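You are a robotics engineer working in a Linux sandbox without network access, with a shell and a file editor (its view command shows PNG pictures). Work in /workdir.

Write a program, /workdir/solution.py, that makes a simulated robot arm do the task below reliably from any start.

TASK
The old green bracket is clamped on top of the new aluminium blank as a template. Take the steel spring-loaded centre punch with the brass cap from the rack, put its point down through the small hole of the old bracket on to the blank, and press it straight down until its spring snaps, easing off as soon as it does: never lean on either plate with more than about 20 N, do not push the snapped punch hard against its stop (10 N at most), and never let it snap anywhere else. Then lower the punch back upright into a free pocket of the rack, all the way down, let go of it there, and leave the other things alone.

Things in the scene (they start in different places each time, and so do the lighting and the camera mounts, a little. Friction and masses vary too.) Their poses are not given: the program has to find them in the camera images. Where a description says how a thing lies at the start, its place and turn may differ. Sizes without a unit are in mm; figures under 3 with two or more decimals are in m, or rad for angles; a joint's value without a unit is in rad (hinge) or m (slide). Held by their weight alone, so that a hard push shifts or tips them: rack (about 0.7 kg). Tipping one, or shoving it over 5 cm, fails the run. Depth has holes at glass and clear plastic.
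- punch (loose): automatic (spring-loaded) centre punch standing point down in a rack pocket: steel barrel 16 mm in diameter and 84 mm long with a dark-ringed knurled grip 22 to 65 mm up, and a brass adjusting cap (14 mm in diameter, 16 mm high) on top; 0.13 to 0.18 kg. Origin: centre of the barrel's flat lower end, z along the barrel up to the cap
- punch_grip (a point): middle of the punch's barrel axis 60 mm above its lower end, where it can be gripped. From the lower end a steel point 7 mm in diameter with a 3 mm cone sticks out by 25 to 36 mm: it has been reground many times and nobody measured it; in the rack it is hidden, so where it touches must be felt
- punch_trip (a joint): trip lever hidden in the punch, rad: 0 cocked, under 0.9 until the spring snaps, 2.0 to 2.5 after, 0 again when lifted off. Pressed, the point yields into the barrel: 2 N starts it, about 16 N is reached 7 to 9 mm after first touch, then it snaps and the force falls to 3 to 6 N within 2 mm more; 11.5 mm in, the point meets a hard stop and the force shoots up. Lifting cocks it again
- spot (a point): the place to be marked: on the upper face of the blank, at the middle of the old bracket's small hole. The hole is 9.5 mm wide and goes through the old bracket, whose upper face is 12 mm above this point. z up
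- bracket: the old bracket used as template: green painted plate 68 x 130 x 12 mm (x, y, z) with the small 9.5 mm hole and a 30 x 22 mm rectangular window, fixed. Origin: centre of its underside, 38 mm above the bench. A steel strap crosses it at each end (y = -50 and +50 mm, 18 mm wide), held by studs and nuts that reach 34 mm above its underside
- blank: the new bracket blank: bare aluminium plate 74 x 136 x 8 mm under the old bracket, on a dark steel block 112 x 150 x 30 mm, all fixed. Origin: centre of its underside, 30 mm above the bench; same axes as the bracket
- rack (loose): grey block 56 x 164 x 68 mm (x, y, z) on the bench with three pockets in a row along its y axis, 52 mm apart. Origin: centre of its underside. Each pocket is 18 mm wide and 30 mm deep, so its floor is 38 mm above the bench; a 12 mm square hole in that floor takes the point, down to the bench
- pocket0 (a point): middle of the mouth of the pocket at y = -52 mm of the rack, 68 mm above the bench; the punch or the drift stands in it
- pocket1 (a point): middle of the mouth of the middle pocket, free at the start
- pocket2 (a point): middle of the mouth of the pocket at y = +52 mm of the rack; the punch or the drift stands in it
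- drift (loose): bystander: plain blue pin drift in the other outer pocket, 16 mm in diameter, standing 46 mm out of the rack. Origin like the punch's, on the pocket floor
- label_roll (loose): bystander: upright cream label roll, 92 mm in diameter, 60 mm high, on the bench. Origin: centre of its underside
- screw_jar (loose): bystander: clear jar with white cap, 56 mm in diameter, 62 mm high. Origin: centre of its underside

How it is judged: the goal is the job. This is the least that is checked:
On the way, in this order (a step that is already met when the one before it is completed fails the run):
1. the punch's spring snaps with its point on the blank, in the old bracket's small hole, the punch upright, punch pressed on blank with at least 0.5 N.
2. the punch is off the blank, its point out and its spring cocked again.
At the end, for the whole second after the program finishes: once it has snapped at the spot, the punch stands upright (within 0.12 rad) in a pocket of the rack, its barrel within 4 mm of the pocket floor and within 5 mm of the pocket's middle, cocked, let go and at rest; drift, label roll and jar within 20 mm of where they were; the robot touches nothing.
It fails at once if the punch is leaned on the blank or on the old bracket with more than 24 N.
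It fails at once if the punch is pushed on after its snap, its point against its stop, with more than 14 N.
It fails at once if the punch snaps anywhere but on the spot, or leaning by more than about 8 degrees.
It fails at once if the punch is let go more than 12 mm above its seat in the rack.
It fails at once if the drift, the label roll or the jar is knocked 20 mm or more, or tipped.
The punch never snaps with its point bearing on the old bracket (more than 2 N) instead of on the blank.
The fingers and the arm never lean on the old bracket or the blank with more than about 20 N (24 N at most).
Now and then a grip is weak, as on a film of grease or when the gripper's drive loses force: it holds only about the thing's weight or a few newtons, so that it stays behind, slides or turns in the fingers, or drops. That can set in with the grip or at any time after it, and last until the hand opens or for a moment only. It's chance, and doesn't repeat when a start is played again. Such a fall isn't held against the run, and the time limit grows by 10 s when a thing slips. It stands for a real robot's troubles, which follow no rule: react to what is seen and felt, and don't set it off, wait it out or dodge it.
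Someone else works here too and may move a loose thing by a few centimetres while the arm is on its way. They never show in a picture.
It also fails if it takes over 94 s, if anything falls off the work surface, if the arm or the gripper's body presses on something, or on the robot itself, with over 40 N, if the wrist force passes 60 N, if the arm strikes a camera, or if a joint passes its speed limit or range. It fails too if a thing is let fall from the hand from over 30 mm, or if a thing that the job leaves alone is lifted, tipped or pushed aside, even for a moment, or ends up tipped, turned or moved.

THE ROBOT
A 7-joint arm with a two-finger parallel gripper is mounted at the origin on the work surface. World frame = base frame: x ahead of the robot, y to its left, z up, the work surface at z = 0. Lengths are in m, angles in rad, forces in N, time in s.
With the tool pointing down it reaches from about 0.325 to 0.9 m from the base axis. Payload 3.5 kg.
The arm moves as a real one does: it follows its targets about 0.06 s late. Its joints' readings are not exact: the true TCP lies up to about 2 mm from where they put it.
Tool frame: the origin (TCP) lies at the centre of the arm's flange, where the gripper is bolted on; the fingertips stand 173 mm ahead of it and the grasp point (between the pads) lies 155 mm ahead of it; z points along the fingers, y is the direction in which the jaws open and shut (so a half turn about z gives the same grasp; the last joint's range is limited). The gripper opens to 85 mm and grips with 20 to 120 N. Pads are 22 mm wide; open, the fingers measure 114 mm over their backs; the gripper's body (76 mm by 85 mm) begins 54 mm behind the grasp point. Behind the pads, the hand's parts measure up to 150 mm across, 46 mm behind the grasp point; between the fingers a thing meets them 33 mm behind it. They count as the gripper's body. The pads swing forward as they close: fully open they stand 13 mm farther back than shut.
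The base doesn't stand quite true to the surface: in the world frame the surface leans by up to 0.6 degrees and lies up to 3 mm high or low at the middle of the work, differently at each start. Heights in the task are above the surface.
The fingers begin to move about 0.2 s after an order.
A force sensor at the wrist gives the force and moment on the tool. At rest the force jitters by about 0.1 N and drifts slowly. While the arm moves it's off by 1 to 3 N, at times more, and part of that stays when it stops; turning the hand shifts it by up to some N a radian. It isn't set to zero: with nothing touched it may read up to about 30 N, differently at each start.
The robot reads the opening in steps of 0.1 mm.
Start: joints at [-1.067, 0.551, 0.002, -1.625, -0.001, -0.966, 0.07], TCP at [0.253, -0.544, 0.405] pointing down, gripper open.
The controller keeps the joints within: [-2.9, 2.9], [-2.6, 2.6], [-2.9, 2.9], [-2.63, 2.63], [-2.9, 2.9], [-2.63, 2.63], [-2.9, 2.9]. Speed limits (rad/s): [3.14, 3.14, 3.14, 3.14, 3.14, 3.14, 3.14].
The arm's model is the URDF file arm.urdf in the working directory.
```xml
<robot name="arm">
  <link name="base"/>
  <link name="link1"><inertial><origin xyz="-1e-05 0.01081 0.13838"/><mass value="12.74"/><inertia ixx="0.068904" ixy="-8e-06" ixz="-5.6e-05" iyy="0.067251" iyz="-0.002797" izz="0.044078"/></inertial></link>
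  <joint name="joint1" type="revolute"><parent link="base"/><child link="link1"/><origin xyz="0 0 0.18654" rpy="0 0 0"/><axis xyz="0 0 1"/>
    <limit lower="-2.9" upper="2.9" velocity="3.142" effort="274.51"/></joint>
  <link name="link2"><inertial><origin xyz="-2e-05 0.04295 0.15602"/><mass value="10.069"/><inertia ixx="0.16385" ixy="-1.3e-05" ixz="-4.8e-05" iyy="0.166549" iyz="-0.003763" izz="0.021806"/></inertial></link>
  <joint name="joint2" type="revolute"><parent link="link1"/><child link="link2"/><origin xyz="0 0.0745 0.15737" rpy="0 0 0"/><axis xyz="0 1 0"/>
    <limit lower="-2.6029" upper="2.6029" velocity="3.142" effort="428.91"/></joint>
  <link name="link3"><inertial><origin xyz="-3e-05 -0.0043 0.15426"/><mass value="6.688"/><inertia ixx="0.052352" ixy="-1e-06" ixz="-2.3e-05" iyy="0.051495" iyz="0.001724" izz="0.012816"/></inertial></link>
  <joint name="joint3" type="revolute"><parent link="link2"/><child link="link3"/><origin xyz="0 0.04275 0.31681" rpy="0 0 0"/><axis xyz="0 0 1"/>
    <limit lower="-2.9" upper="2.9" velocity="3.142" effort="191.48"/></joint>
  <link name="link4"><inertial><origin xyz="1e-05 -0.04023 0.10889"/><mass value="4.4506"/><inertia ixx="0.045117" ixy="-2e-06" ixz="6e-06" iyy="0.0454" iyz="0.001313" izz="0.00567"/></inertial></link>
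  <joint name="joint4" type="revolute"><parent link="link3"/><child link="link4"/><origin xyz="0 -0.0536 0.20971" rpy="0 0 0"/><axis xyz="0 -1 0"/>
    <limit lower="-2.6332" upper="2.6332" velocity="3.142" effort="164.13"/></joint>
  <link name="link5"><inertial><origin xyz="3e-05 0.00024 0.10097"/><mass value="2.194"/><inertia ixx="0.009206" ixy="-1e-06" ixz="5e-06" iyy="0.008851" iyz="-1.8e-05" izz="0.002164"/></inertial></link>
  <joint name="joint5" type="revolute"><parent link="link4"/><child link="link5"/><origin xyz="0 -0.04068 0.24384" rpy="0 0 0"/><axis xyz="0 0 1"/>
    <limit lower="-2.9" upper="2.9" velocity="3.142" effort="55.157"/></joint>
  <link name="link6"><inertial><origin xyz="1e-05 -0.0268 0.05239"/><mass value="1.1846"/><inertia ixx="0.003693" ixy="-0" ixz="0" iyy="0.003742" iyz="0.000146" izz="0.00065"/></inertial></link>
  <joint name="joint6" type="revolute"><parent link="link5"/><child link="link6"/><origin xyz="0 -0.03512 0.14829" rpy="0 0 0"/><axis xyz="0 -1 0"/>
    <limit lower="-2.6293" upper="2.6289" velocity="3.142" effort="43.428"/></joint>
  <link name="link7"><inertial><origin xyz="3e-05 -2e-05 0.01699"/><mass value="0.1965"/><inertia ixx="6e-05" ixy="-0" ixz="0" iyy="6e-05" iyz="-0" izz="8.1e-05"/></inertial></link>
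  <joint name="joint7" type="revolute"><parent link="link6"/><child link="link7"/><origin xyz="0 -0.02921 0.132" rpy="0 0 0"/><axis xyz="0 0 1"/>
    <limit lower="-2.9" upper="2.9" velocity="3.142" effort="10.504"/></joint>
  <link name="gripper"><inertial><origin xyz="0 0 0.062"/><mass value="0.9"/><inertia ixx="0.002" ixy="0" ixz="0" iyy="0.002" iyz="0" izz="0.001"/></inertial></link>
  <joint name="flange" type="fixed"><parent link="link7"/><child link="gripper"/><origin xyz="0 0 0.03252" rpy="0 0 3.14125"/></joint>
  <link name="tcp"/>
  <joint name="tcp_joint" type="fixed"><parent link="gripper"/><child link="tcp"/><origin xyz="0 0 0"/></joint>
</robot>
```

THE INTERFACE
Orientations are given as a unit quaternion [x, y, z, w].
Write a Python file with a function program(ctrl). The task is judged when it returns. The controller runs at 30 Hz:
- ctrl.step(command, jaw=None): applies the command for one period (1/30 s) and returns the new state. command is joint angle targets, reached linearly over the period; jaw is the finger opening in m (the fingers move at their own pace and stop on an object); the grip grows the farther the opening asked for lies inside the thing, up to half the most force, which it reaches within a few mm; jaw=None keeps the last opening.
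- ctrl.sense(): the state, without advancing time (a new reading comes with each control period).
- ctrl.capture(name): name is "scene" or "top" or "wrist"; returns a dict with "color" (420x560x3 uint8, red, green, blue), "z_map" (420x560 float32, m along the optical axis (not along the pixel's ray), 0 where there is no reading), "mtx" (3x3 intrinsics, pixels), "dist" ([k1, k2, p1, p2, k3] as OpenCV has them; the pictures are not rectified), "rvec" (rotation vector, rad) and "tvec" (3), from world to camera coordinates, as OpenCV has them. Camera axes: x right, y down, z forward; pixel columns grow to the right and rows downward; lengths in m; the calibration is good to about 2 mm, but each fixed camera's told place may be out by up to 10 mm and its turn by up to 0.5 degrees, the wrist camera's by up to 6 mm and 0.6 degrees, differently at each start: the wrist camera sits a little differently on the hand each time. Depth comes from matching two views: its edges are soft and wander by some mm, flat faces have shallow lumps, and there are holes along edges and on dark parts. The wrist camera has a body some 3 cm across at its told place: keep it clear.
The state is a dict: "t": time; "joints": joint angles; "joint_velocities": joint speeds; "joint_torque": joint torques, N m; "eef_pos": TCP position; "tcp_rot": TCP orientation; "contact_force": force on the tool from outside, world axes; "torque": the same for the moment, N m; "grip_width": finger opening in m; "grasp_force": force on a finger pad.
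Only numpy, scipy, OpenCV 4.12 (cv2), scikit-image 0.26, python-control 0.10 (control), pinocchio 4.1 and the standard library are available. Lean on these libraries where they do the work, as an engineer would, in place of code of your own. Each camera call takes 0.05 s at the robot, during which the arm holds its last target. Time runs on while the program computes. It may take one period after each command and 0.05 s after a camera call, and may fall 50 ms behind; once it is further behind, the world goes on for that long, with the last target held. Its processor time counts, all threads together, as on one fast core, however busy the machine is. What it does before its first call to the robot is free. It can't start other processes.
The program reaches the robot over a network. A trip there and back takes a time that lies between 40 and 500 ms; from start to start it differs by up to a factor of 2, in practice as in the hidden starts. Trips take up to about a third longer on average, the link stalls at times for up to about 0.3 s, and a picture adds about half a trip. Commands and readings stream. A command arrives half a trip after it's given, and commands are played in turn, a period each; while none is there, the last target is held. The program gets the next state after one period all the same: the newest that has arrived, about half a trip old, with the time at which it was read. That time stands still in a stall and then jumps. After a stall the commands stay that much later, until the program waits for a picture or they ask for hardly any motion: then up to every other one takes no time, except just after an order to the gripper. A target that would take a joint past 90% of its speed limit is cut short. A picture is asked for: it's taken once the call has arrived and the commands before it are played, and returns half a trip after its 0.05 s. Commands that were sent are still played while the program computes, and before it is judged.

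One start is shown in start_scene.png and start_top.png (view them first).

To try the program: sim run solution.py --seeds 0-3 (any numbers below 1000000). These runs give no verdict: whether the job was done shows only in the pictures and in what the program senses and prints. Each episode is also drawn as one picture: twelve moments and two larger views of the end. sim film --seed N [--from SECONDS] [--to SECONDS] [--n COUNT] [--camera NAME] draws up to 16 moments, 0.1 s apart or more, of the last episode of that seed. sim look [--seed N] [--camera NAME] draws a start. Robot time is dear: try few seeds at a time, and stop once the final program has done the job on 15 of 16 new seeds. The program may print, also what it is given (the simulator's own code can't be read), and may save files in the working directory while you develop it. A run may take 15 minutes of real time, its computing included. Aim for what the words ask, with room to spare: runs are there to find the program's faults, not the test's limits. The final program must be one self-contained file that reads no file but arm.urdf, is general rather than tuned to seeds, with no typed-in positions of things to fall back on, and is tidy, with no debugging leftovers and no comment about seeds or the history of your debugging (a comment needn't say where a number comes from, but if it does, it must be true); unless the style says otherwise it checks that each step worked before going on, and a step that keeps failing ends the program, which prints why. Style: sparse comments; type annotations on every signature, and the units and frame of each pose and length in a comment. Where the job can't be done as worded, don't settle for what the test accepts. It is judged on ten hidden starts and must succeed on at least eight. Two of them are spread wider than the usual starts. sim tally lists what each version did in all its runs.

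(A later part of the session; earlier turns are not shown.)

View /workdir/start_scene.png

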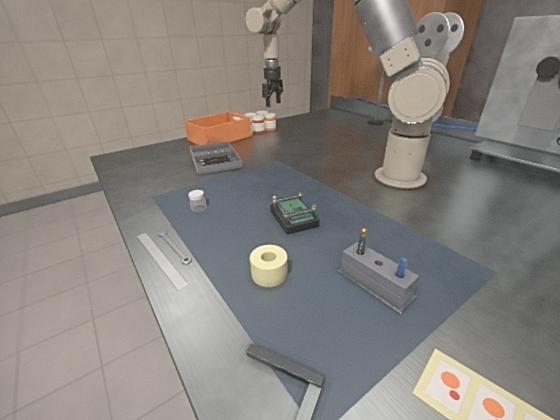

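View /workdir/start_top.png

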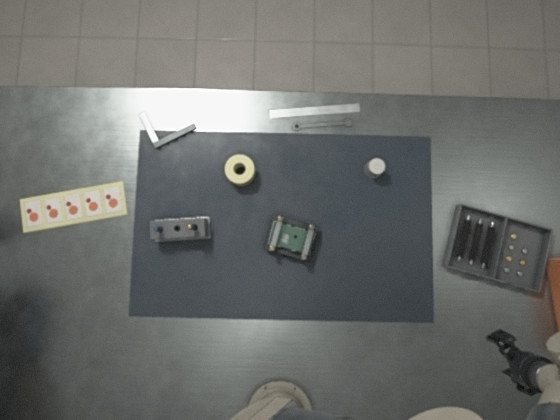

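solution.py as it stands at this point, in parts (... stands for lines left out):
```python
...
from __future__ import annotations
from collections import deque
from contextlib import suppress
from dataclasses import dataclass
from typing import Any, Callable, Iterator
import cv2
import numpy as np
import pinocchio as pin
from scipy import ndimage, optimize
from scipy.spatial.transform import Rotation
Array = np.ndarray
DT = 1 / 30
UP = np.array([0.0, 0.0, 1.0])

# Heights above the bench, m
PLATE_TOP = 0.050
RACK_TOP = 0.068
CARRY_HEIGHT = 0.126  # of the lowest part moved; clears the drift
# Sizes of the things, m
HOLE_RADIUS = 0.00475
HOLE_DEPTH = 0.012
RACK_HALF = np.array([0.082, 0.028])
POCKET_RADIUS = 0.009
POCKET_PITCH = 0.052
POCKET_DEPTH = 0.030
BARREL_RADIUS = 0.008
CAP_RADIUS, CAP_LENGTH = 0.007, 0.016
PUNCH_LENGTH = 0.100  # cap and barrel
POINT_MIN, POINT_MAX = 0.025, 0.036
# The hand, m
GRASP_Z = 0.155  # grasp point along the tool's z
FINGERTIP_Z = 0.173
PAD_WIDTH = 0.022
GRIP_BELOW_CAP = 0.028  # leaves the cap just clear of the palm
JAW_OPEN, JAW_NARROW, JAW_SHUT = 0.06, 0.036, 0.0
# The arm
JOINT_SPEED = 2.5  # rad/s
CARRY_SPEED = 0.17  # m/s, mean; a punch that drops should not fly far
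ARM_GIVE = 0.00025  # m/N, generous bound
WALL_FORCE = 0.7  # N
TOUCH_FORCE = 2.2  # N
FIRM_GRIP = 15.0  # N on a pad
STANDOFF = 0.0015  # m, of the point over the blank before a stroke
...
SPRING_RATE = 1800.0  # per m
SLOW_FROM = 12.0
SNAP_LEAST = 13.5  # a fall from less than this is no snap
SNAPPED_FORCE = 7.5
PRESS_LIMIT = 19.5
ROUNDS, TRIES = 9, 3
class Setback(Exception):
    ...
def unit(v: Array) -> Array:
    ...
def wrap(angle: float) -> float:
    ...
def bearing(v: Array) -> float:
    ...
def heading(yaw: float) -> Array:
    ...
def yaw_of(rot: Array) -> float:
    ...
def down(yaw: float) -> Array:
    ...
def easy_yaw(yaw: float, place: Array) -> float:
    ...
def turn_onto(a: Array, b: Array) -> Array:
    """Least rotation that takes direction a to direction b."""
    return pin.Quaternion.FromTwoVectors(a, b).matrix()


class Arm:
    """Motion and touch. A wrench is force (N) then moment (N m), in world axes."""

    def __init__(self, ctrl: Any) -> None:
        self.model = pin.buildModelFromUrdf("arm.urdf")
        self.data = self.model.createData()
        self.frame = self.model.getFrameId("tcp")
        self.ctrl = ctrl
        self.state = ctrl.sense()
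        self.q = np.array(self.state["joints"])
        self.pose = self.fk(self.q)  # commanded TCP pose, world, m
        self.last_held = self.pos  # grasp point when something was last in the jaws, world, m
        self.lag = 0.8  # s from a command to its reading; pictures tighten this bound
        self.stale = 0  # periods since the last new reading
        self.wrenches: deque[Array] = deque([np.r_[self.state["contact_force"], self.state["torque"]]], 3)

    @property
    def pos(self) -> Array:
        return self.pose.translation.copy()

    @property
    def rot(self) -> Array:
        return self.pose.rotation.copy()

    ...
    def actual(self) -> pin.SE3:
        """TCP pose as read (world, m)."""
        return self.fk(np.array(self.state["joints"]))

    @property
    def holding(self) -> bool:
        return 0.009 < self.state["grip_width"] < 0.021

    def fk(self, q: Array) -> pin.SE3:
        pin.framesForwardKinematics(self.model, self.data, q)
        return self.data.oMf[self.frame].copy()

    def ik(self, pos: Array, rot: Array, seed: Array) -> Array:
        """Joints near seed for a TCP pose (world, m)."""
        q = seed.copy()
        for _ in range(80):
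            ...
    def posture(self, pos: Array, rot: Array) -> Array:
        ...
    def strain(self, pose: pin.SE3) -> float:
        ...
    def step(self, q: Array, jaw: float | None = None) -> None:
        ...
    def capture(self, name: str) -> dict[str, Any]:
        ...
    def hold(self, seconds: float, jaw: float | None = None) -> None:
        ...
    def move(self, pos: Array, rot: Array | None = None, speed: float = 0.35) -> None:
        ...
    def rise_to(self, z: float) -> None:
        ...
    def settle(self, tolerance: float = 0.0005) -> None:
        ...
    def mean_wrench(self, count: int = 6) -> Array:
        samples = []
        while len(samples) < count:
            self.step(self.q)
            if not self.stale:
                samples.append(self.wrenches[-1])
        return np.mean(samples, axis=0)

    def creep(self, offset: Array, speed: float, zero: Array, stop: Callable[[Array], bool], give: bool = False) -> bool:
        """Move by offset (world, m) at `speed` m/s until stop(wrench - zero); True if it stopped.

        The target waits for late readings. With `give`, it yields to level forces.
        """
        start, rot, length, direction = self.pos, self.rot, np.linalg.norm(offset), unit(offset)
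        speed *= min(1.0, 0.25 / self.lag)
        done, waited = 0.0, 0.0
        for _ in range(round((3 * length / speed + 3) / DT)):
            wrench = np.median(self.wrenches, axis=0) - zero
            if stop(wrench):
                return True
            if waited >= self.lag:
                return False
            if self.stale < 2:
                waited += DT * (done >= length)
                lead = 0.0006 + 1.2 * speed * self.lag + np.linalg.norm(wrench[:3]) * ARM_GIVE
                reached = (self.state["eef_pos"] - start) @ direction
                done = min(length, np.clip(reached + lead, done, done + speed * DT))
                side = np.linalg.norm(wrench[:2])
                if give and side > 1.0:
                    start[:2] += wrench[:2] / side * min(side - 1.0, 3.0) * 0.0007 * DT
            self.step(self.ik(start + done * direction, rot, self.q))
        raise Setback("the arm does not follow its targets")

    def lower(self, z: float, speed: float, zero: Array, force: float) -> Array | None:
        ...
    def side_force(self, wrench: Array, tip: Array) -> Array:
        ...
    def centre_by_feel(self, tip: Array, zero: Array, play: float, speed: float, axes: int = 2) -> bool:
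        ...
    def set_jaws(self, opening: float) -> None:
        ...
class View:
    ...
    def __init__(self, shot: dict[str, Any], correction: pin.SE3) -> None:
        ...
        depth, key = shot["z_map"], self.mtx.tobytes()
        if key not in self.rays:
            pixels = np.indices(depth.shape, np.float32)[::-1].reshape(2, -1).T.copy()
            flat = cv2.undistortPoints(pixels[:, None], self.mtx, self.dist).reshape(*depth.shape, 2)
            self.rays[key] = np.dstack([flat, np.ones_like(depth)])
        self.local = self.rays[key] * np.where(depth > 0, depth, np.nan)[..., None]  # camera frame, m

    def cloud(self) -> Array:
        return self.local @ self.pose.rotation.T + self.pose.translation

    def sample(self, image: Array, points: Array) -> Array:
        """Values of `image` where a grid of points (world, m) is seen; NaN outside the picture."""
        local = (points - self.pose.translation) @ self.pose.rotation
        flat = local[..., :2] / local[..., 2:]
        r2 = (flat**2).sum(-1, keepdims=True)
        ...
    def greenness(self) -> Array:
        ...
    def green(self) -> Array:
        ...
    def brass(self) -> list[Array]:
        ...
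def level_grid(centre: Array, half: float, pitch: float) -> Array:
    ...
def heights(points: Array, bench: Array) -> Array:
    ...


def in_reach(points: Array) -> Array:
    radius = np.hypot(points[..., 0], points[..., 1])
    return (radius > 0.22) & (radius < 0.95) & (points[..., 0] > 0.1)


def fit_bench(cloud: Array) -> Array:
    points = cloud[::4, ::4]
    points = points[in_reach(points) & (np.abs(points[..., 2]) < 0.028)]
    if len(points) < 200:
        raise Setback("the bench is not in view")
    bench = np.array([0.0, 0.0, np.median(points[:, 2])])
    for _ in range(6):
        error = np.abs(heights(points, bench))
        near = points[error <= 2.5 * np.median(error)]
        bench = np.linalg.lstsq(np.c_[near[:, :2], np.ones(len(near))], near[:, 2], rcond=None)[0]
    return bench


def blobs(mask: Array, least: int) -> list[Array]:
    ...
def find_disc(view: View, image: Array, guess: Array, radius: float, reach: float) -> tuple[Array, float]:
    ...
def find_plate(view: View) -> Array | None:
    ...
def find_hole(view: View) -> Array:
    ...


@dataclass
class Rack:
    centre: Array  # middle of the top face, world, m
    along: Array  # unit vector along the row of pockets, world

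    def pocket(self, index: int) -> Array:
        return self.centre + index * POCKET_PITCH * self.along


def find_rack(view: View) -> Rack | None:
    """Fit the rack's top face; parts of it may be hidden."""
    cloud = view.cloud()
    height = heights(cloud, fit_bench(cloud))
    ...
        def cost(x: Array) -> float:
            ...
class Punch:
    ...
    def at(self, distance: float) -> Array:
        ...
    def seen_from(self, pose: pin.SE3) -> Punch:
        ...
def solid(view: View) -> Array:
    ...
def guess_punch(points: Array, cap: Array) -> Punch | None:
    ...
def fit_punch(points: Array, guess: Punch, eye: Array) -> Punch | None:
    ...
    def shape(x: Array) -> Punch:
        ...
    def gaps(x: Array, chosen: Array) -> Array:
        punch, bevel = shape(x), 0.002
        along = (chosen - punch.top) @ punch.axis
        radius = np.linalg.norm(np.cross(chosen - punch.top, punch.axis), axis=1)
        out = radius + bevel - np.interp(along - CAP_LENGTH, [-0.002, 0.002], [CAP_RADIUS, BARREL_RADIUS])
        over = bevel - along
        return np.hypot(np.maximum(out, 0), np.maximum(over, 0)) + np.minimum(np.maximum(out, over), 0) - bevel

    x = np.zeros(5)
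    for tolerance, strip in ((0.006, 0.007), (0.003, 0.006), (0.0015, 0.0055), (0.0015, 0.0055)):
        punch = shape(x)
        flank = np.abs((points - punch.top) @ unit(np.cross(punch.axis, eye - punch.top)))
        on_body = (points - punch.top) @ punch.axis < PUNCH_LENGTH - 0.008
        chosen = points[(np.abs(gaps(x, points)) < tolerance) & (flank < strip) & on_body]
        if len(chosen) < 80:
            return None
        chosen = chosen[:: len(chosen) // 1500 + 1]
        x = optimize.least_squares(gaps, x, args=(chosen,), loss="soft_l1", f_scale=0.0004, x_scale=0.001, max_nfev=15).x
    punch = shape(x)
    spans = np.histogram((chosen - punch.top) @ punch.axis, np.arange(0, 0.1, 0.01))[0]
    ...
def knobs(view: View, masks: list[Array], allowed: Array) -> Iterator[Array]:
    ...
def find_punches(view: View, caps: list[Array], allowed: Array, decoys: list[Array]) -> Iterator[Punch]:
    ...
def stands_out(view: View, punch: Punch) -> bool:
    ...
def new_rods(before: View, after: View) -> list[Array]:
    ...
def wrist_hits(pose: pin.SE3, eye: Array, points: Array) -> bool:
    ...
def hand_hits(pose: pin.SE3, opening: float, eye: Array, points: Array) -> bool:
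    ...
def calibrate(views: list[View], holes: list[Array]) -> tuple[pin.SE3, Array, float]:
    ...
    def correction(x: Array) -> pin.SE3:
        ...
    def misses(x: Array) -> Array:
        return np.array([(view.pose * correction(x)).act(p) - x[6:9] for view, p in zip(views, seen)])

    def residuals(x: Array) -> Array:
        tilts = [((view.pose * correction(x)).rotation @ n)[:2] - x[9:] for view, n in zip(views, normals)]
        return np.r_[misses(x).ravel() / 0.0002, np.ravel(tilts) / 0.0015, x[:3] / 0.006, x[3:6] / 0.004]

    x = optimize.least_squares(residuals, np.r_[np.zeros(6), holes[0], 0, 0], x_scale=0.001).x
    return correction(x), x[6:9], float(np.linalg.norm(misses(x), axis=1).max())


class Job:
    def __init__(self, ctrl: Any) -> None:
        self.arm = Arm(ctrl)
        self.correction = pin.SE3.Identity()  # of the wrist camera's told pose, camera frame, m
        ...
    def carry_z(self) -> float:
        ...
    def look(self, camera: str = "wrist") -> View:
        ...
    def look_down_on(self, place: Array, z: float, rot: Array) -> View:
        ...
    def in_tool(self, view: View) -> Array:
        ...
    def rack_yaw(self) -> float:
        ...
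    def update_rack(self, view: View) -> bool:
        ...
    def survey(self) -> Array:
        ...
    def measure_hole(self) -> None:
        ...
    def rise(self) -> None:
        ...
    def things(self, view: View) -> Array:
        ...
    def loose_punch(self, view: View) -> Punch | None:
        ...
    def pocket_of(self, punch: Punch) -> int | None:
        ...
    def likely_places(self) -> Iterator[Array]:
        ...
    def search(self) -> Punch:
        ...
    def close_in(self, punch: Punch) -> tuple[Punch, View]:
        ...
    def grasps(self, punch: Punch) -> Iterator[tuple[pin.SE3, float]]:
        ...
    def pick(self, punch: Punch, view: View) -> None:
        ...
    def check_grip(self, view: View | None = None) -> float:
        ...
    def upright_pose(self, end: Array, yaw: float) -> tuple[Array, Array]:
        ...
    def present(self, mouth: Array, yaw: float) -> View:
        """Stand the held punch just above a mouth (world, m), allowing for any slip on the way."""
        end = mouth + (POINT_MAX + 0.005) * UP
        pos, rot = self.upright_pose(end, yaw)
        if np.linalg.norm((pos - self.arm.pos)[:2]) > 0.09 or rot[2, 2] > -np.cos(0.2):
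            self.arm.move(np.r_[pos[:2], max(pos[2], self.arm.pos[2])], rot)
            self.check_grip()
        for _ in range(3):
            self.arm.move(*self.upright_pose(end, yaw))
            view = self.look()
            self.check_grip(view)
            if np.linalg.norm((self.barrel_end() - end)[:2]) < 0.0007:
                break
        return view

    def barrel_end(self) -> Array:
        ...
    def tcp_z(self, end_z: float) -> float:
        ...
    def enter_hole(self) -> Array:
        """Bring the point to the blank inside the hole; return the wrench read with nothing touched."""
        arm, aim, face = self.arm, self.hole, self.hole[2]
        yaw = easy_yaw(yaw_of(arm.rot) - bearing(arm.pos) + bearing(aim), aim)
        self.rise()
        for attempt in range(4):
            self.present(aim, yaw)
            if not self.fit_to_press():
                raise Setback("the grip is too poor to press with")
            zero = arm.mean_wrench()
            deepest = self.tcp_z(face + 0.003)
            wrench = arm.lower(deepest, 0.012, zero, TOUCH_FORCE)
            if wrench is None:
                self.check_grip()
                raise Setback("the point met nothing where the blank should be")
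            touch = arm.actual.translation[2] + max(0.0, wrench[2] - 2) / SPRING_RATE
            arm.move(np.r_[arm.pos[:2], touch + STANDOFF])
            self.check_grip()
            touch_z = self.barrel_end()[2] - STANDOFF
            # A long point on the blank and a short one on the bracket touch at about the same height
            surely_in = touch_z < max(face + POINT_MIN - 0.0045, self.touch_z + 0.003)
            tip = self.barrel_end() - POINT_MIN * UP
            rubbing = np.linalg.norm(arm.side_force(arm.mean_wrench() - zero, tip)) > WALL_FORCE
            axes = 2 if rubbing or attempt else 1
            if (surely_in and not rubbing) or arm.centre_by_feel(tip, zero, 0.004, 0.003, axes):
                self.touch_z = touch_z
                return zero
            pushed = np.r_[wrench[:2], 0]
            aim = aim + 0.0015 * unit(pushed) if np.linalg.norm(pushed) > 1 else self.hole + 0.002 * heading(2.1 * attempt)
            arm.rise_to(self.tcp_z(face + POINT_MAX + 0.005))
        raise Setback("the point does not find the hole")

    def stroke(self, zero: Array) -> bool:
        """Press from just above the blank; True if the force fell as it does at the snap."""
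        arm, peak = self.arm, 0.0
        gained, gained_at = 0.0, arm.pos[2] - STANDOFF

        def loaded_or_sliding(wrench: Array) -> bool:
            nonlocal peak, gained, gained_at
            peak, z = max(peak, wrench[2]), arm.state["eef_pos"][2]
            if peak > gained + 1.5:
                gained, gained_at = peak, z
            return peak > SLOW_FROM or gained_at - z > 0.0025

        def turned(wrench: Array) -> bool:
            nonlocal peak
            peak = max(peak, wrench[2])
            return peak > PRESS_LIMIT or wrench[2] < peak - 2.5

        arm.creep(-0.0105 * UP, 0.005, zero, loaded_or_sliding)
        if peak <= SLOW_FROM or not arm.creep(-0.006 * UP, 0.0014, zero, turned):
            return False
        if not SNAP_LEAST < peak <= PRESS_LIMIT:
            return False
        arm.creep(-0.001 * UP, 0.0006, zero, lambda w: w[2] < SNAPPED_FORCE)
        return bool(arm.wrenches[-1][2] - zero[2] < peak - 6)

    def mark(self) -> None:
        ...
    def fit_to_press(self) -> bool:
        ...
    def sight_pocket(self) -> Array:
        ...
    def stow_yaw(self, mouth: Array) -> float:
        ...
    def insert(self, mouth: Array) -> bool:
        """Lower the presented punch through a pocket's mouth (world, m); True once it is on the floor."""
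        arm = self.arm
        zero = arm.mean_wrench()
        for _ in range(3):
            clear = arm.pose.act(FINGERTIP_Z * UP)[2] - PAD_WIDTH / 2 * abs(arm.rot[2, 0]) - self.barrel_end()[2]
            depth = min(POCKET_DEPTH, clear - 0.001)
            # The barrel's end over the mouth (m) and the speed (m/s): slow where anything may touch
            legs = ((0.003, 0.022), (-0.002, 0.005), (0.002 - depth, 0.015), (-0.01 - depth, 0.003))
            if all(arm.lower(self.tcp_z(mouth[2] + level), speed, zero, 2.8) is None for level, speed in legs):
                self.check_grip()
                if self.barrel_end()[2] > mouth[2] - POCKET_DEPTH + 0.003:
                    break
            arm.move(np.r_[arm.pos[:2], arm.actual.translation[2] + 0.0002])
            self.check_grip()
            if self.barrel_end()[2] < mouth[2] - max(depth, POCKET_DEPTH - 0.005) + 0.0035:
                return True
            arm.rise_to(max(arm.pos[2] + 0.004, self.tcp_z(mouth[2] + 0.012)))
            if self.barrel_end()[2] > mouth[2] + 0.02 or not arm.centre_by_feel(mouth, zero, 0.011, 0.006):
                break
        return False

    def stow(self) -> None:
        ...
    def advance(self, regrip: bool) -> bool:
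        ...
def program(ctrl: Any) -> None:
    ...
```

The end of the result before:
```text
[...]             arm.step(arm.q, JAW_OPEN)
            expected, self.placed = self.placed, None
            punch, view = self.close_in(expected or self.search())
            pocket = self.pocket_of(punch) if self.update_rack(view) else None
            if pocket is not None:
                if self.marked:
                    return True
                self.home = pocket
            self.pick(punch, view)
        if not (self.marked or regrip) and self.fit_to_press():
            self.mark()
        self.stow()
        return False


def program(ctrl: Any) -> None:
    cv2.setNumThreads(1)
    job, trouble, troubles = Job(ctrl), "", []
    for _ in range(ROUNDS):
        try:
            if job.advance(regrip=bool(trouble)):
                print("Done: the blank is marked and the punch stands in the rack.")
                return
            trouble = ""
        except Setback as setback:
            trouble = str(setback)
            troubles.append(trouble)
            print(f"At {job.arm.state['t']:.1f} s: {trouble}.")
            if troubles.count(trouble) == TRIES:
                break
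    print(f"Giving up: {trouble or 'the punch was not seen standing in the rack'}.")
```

```bash
cd /workdir; python - <<'E'
s=open('solution.py').read()
def rep(a,b):
    global s
    assert s.count(a)==1,a
    s=s.replace(a,b)
rep("HOLE_DEPTH = 0.012\n","")
rep("leaves the cap just clear","keeps the cap clear")
rep("(0.003, 0.022)","(0.003, 0.018)")
rep("            if np.linalg.norm((self.barrel_end() - end)[:2]) < 0.0007:","            off = self.barrel_end() - end\n            if np.linalg.norm(off[:2]) < 0.0007 and abs(off[2]) < 0.004:")
rep("    def creep(self, offset: Array, speed: float, zero: Array, stop: Callable[[Array], bool], give: bool = False) -> bool:","    def creep(\n        self, offset: Array, speed: float, zero: Array, stop: Callable[[Array], bool], give: bool = False\n    ) -> bool:")
rep('optimize.least_squares(gaps, x, args=(chosen,), loss="soft_l1", f_scale=0.0004, x_scale=0.001, max_nfev=15).x','optimize.least_squares(\n            gaps, x, args=(chosen,), loss="soft_l1", f_scale=0.0004, x_scale=0.001, max_nfev=15\n        ).x')
rep("            aim = aim + 0.0015 * unit(pushed) if np.linalg.norm(pushed) > 1 else self.hole + 0.002 * heading(2.1 * attempt)\n","            if np.linalg.norm(pushed) > 1:  # the cone is on the rim\n                aim = aim + 0.0015 * unit(pushed)\n            else:\n                aim = self.hole + 0.002 * heading(2.1 * attempt)\n")
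rep("        return bool(arm.wrenches[-1][2] - zero[2] < peak - 6)","""        left = arm.wrenches[-1][2] - zero[2]
        print(f"At {arm.state['t']:.1f} s: the force on the punch fell from {peak:.1f} N to {left:.1f} N.")
        return bool(left < peak - 6)""")
rep("    def pos(self) -> Array:\n",'    def pos(self) -> Array:\n        """Commanded TCP position (world, m)."""\n')
rep("    def rot(self) -> Array:\n",'    def rot(self) -> Array:\n        """Commanded rotation from tool to world axes."""\n')
rep("    def fk(self, q: Array) -> pin.SE3:\n",'    def fk(self, q: Array) -> pin.SE3:\n        """TCP pose (world, m) at joints q."""\n')
rep("    def cloud(self) -> Array:\n",'    def cloud(self) -> Array:\n        """The point (world, m) at each pixel; NaN where there is no depth."""\n')
rep("    def pocket(self, index: int) -> Array:\n",'    def pocket(self, index: int) -> Array:\n        """Middle of the mouth (world, m) of pocket -1, 0 or 1."""\n')
rep("def fit_bench(cloud: Array) -> Array:\n",'def fit_bench(cloud: Array) -> Array:\n    """The bench\'s plane (world, m), as heights() takes it."""\n')
open('solution.py','w').write(s)
E
sim run solution.py --seeds 100-107 | grep -vE 'printed|drawn'
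```

```text
seed 100: ran (47.35 s, 1.67 s of it while the program computed)
  peaks (forces smoothed over 0.04 s; joint_speed as a share of its limit): {'wrist_N': 14.73, 'joint_speed': 0.75}
    At 28.8 s: the force on the punch fell from 16.3 N to 6.2 N.
    Done: the blank is marked and the punch stands in the rack.
seed 101: ran (49.78 s, 1.27 s of it while the program computed)
  peaks (forces smoothed over 0.04 s; joint_speed as a share of its limit): {'wrist_N': 14.81, 'joint_speed': 0.75}
    At 31.0 s: the force on the punch fell from 16.1 N to 3.8 N.
    Done: the blank is marked and the punch stands in the rack.
seed 102: ran (54.08 s, 1.62 s of it while the program computed)
  peaks (forces smoothed over 0.04 s; joint_speed as a share of its limit): {'wrist_N': 15.02, 'joint_speed': 0.74}
    At 19.2 s: the punch slides in the fingers.
    At 37.3 s: the force on the punch fell from 16.3 N to 6.7 N.
    Done: the blank is marked and the punch stands in the rack.
seed 103: ran (45.42 s, 1.42 s of it while the program computed)
  peaks (forces smoothed over 0.04 s; joint_speed as a share of its limit): {'wrist_N': 14.87, 'joint_speed': 0.75}
    At 28.9 s: the force on the punch fell from 15.9 N to 6.9 N.
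    Done: the blank is marked and the punch stands in the rack.
seed 104: ran (49.03 s, 1.43 s of it while the program computed)
  peaks (forces smoothed over 0.04 s; joint_speed as a share of its limit): {'wrist_N': 15.04, 'joint_speed': 0.74}
    At 30.6 s: the force on the punch fell from 16.1 N to 4.8 N.
    Done: the blank is marked and the punch stands in the rack.
seed 105: ran (45.23 s, 1.49 s of it while the program computed)
  peaks (forces smoothed over 0.04 s; joint_speed as a share of its limit): {'wrist_N': 14.62, 'joint_speed': 0.75}
    At 28.5 s: the force on the punch fell from 16.1 N to 4.7 N.
    Done: the blank is marked and the punch stands in the rack.
seed 106: ran (48.99 s, 1.48 s of it while the program computed)
  peaks (forces smoothed over 0.04 s; joint_speed as a share of its limit): {'wrist_N': 14.65, 'joint_speed': 0.75}
    At 30.7 s: the force on the punch fell from 16.5 N to 6.2 N.
    Done: the blank is marked and the punch stands in the rack.
seed 107: ran (47.18 s, 1.36 s of it while the program computed)
  peaks (forces smoothed over 0.04 s; joint_speed as a share of its limit): {'wrist_N': 14.59, 'joint_speed': 0.74}
    At 28.8 s: the force on the punch fell from 15.8 N to 5.0 N.
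    Done: the blank is marked and the punch stands in the rack.
8 run
```

```bash
cd /workdir; sim run solution.py --seeds 108-115 | grep -vE 'printed|drawn'; python - <<'E'
import cv2,glob,numpy as np
o=[]
for s in range(100,116):
    im=cv2.imread(glob.glob(f'pics/film_*_{s}.png')[0]);o.append(cv2.resize(im[675:],(480,180),interpolation=cv2.INTER_AREA))
cv2.imwrite('/tmp/a.png',np.vstack([np.hstack(o[i:i+4]) for i in range(0,16,4)]))
E
sim film --seed 100 --from 21 --to 30.5 --n 8 --camera wrist; sim tally | tail -8
```

View /tmp/a.png

```text
seed 108: ran (45.64 s, 1.21 s of it while the program computed)
  peaks (forces smoothed over 0.04 s; joint_speed as a share of its limit): {'wrist_N': 14.65, 'joint_speed': 0.74}
    At 29.2 s: the force on the punch fell from 16.3 N to 5.8 N.
    Done: the blank is marked and the punch stands in the rack.
seed 109: ran (56.58 s, 1.61 s of it while the program computed)
  peaks (forces smoothed over 0.04 s; joint_speed as a share of its limit): {'wrist_N': 14.94, 'joint_speed': 0.74}
    At 18.9 s: the punch slides in the fingers.
    At 38.0 s: the force on the punch fell from 16.2 N to 4.3 N.
    Done: the blank is marked and the punch stands in the rack.
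seed 110: ran (50.99 s, 1.26 s of it while the program computed)
  peaks (forces smoothed over 0.04 s; joint_speed as a share of its limit): {'wrist_N': 14.67, 'joint_speed': 0.74}
    At 32.4 s: the force on the punch fell from 16.1 N to 3.7 N.
    Done: the blank is marked and the punch stands in the rack.
seed 111: ran (48.92 s, 1.24 s of it while the program computed)
  peaks (forces smoothed over 0.04 s; joint_speed as a share of its limit): {'wrist_N': 14.86, 'joint_speed': 0.74}
    At 30.1 s: the force on the punch fell from 16.6 N to 7.1 N.
    Done: the blank is marked and the punch stands in the rack.
seed 112: ran (47.51 s, 1.45 s of it while the program computed)
  peaks (forces smoothed over 0.04 s; joint_speed as a share of its limit): {'wrist_N': 14.79, 'joint_speed': 0.75}
    At 30.5 s: the force on the punch fell from 16.2 N to 5.9 N.
    Done: the blank is marked and the punch stands in the rack.
seed 113: ran (50.19 s, 1.32 s of it while the program computed)
  peaks (forces smoothed over 0.04 s; joint_speed as a share of its limit): {'wrist_N': 14.78, 'joint_speed': 0.74}
    At 32.4 s: the force on the punch fell from 16.4 N to 5.2 N.
    Done: the blank is marked and the punch stands in the rack.
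seed 114: ran (47.62 s, 1.51 s of it while the program computed)
  peaks (forces smoothed over 0.04 s; joint_speed as a share of its limit): {'wrist_N': 14.72, 'joint_speed': 0.74}
    At 30.2 s: the force on the punch fell from 16.2 N to 5.8 N.
    Done: the blank is marked and the punch stands in the rack.
seed 115: ran (57.43 s, 1.65 s of it while the program computed)
  peaks (forces smoothed over 0.04 s; joint_speed as a share of its limit): {'wrist_N': 14.99, 'joint_speed': 0.74}
    At 17.2 s: the punch slides in the fingers.
    At 38.9 s: the force on the punch fell from 16.1 N to 4.0 N.
    Done: the blank is marked and the punch stands in the rack.
8 run
picture: /workdir/pics/part_1_100.png
version 10, dev/cur.py: 1 runs, on seeds 12; peak wrist force 15 N, highest fall 0 mm, largest shift of a thing to be left alone 0 mm
version 11, dev/cur.py: 1 runs, on seeds 11; peak wrist force 56 N, highest fall 0 mm, largest shift of a thing to be left alone 1 mm
version 12, dev/cur.py: 1 runs, on seeds 12; peak wrist force 15 N, highest fall 0 mm, largest shift of a thing to be left alone 1 mm
version 13, dev/cur.py: 8 runs, on seeds 20-27; peak wrist force 15 N, highest fall 0 mm, largest shift of a thing to be left alone 0 mm
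version 14, dev/cur.py: 1 runs, on seeds 11; peak wrist force 15 N, highest fall 0 mm, largest shift of a thing to be left alone 0 mm
version 15, dev/cur.py: 1 runs, on seeds 13; peak wrist force 15 N, highest fall 0 mm, largest shift of a thing to be left alone 0 mm
version 16, dev/cur.py: 2 runs, on seeds 14-15; peak wrist force 15 N, highest fall 0 mm, largest shift of a thing to be left alone 0 mm
version 17, solution.py as it stands: 16 runs, on seeds 100-115; peak wrist force 15 N, highest fall 0 mm, largest shift of a thing to be left alone 0 mm
```

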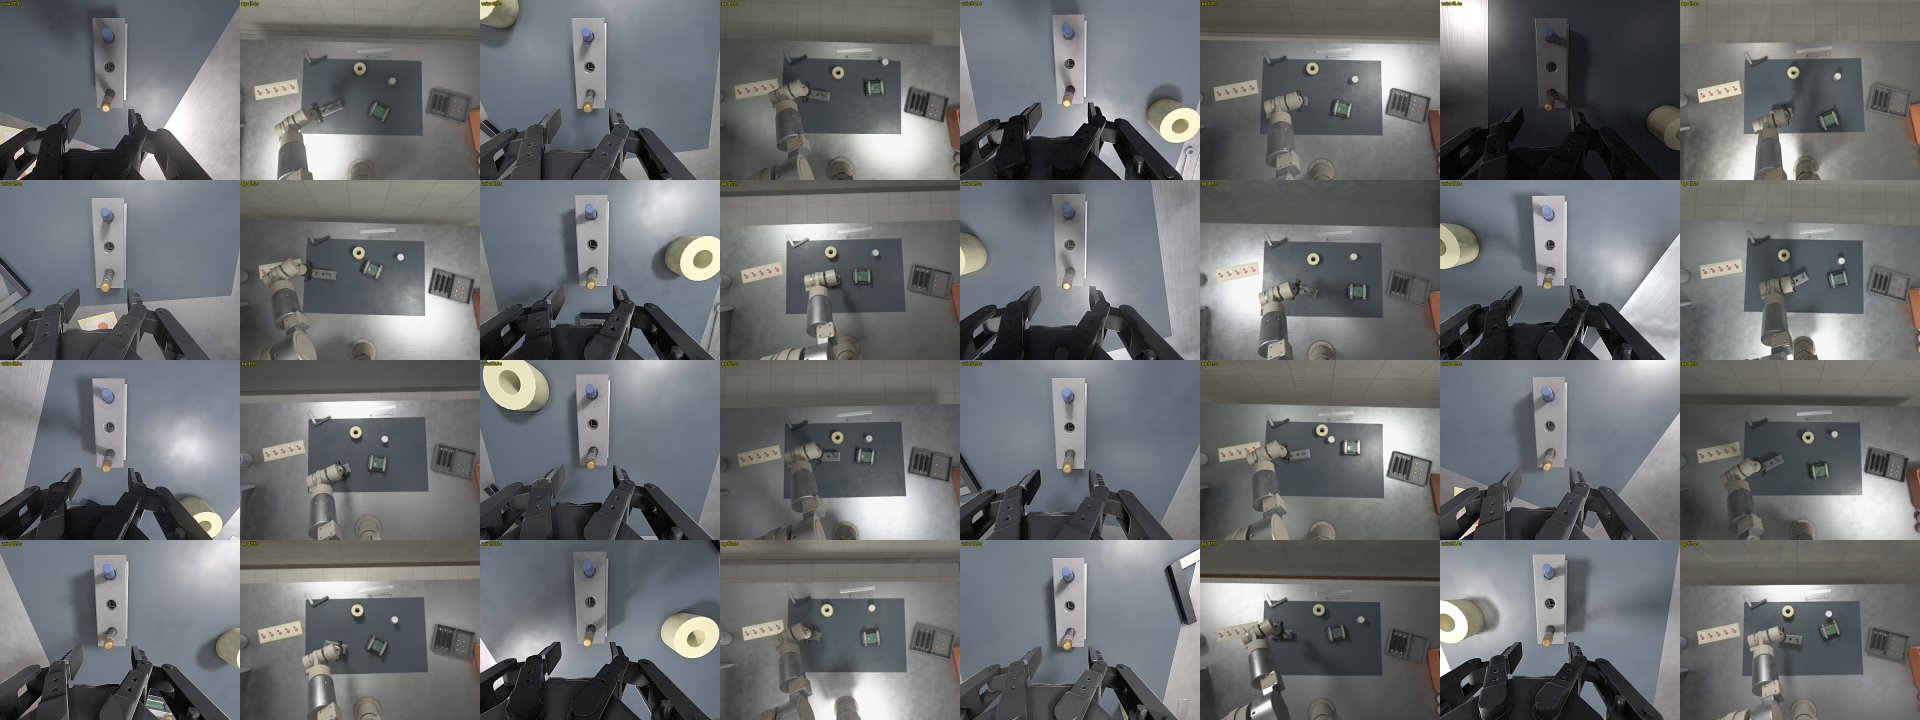

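View /workdir/pics/part_1_100.png

```bash
cd /workdir; sim tally | head -10; grep -nE 'open\(|pickle|print\(' solution.py; rm -rf dev/*.pkl __pycache__
```

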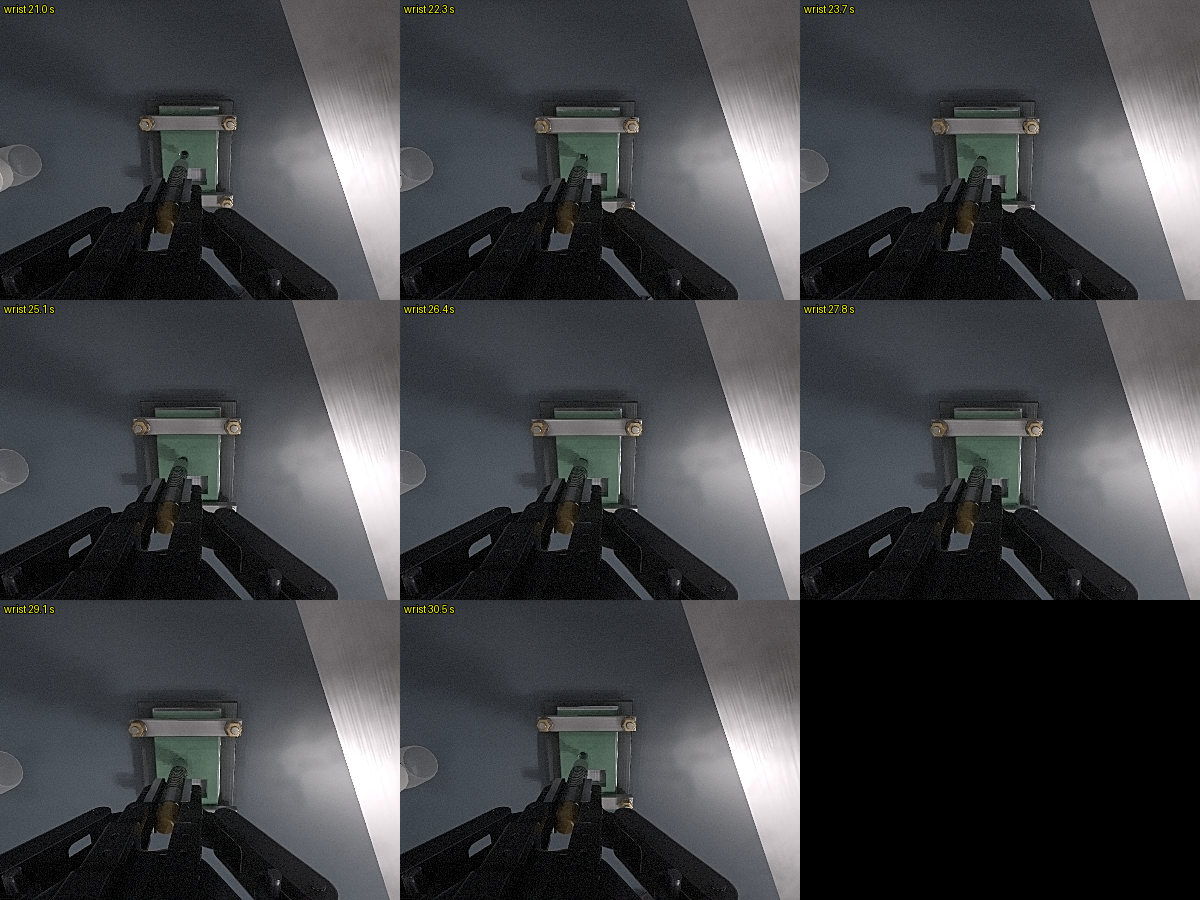

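```text
versions 1-5: 15 runs
version 6, dev/cur.py: 3 runs, on seeds 8-10; peak wrist force 11 N, highest fall 113 mm, largest shift of a thing to be left alone 0 mm
version 7, dev/cur.py: 3 runs, on seeds 8-10; peak wrist force 15 N, highest fall 102 mm, largest shift of a thing to be left alone 5 mm
version 8, dev/cur.py: 3 runs, on seeds 8-10; peak wrist force 29 N, highest fall 91 mm, largest shift of a thing to be left alone 2 mm
version 9, dev/cur.py: 1 runs, on seeds 11; peak wrist force 15 N, highest fall 0 mm, largest shift of a thing to be left alone 1 mm
version 10, dev/cur.py: 1 runs, on seeds 12; peak wrist force 15 N, highest fall 0 mm, largest shift of a thing to be left alone 0 mm
version 11, dev/cur.py: 1 runs, on seeds 11; peak wrist force 56 N, highest fall 0 mm, largest shift of a thing to be left alone 1 mm
version 12, dev/cur.py: 1 runs, on seeds 12; peak wrist force 15 N, highest fall 0 mm, largest shift of a thing to be left alone 1 mm
version 13, dev/cur.py: 8 runs, on seeds 20-27; peak wrist force 15 N, highest fall 0 mm, largest shift of a thing to be left alone 0 mm
version 14, dev/cur.py: 1 runs, on seeds 11; peak wrist force 15 N, highest fall 0 mm, largest shift of a thing to be left alone 0 mm
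952:        print(f"At {arm.state['t']:.1f} s: the force on the punch fell from {peak:.1f} N to {left:.1f} N.")
1079:                print("Done: the blank is marked and the punch stands in the rack.")
1085:            print(f"At {job.arm.state['t']:.1f} s: {trouble}.")
1088:    print(f"Giving up: {trouble or 'the punch was not seen standing in the rack'}.")
```

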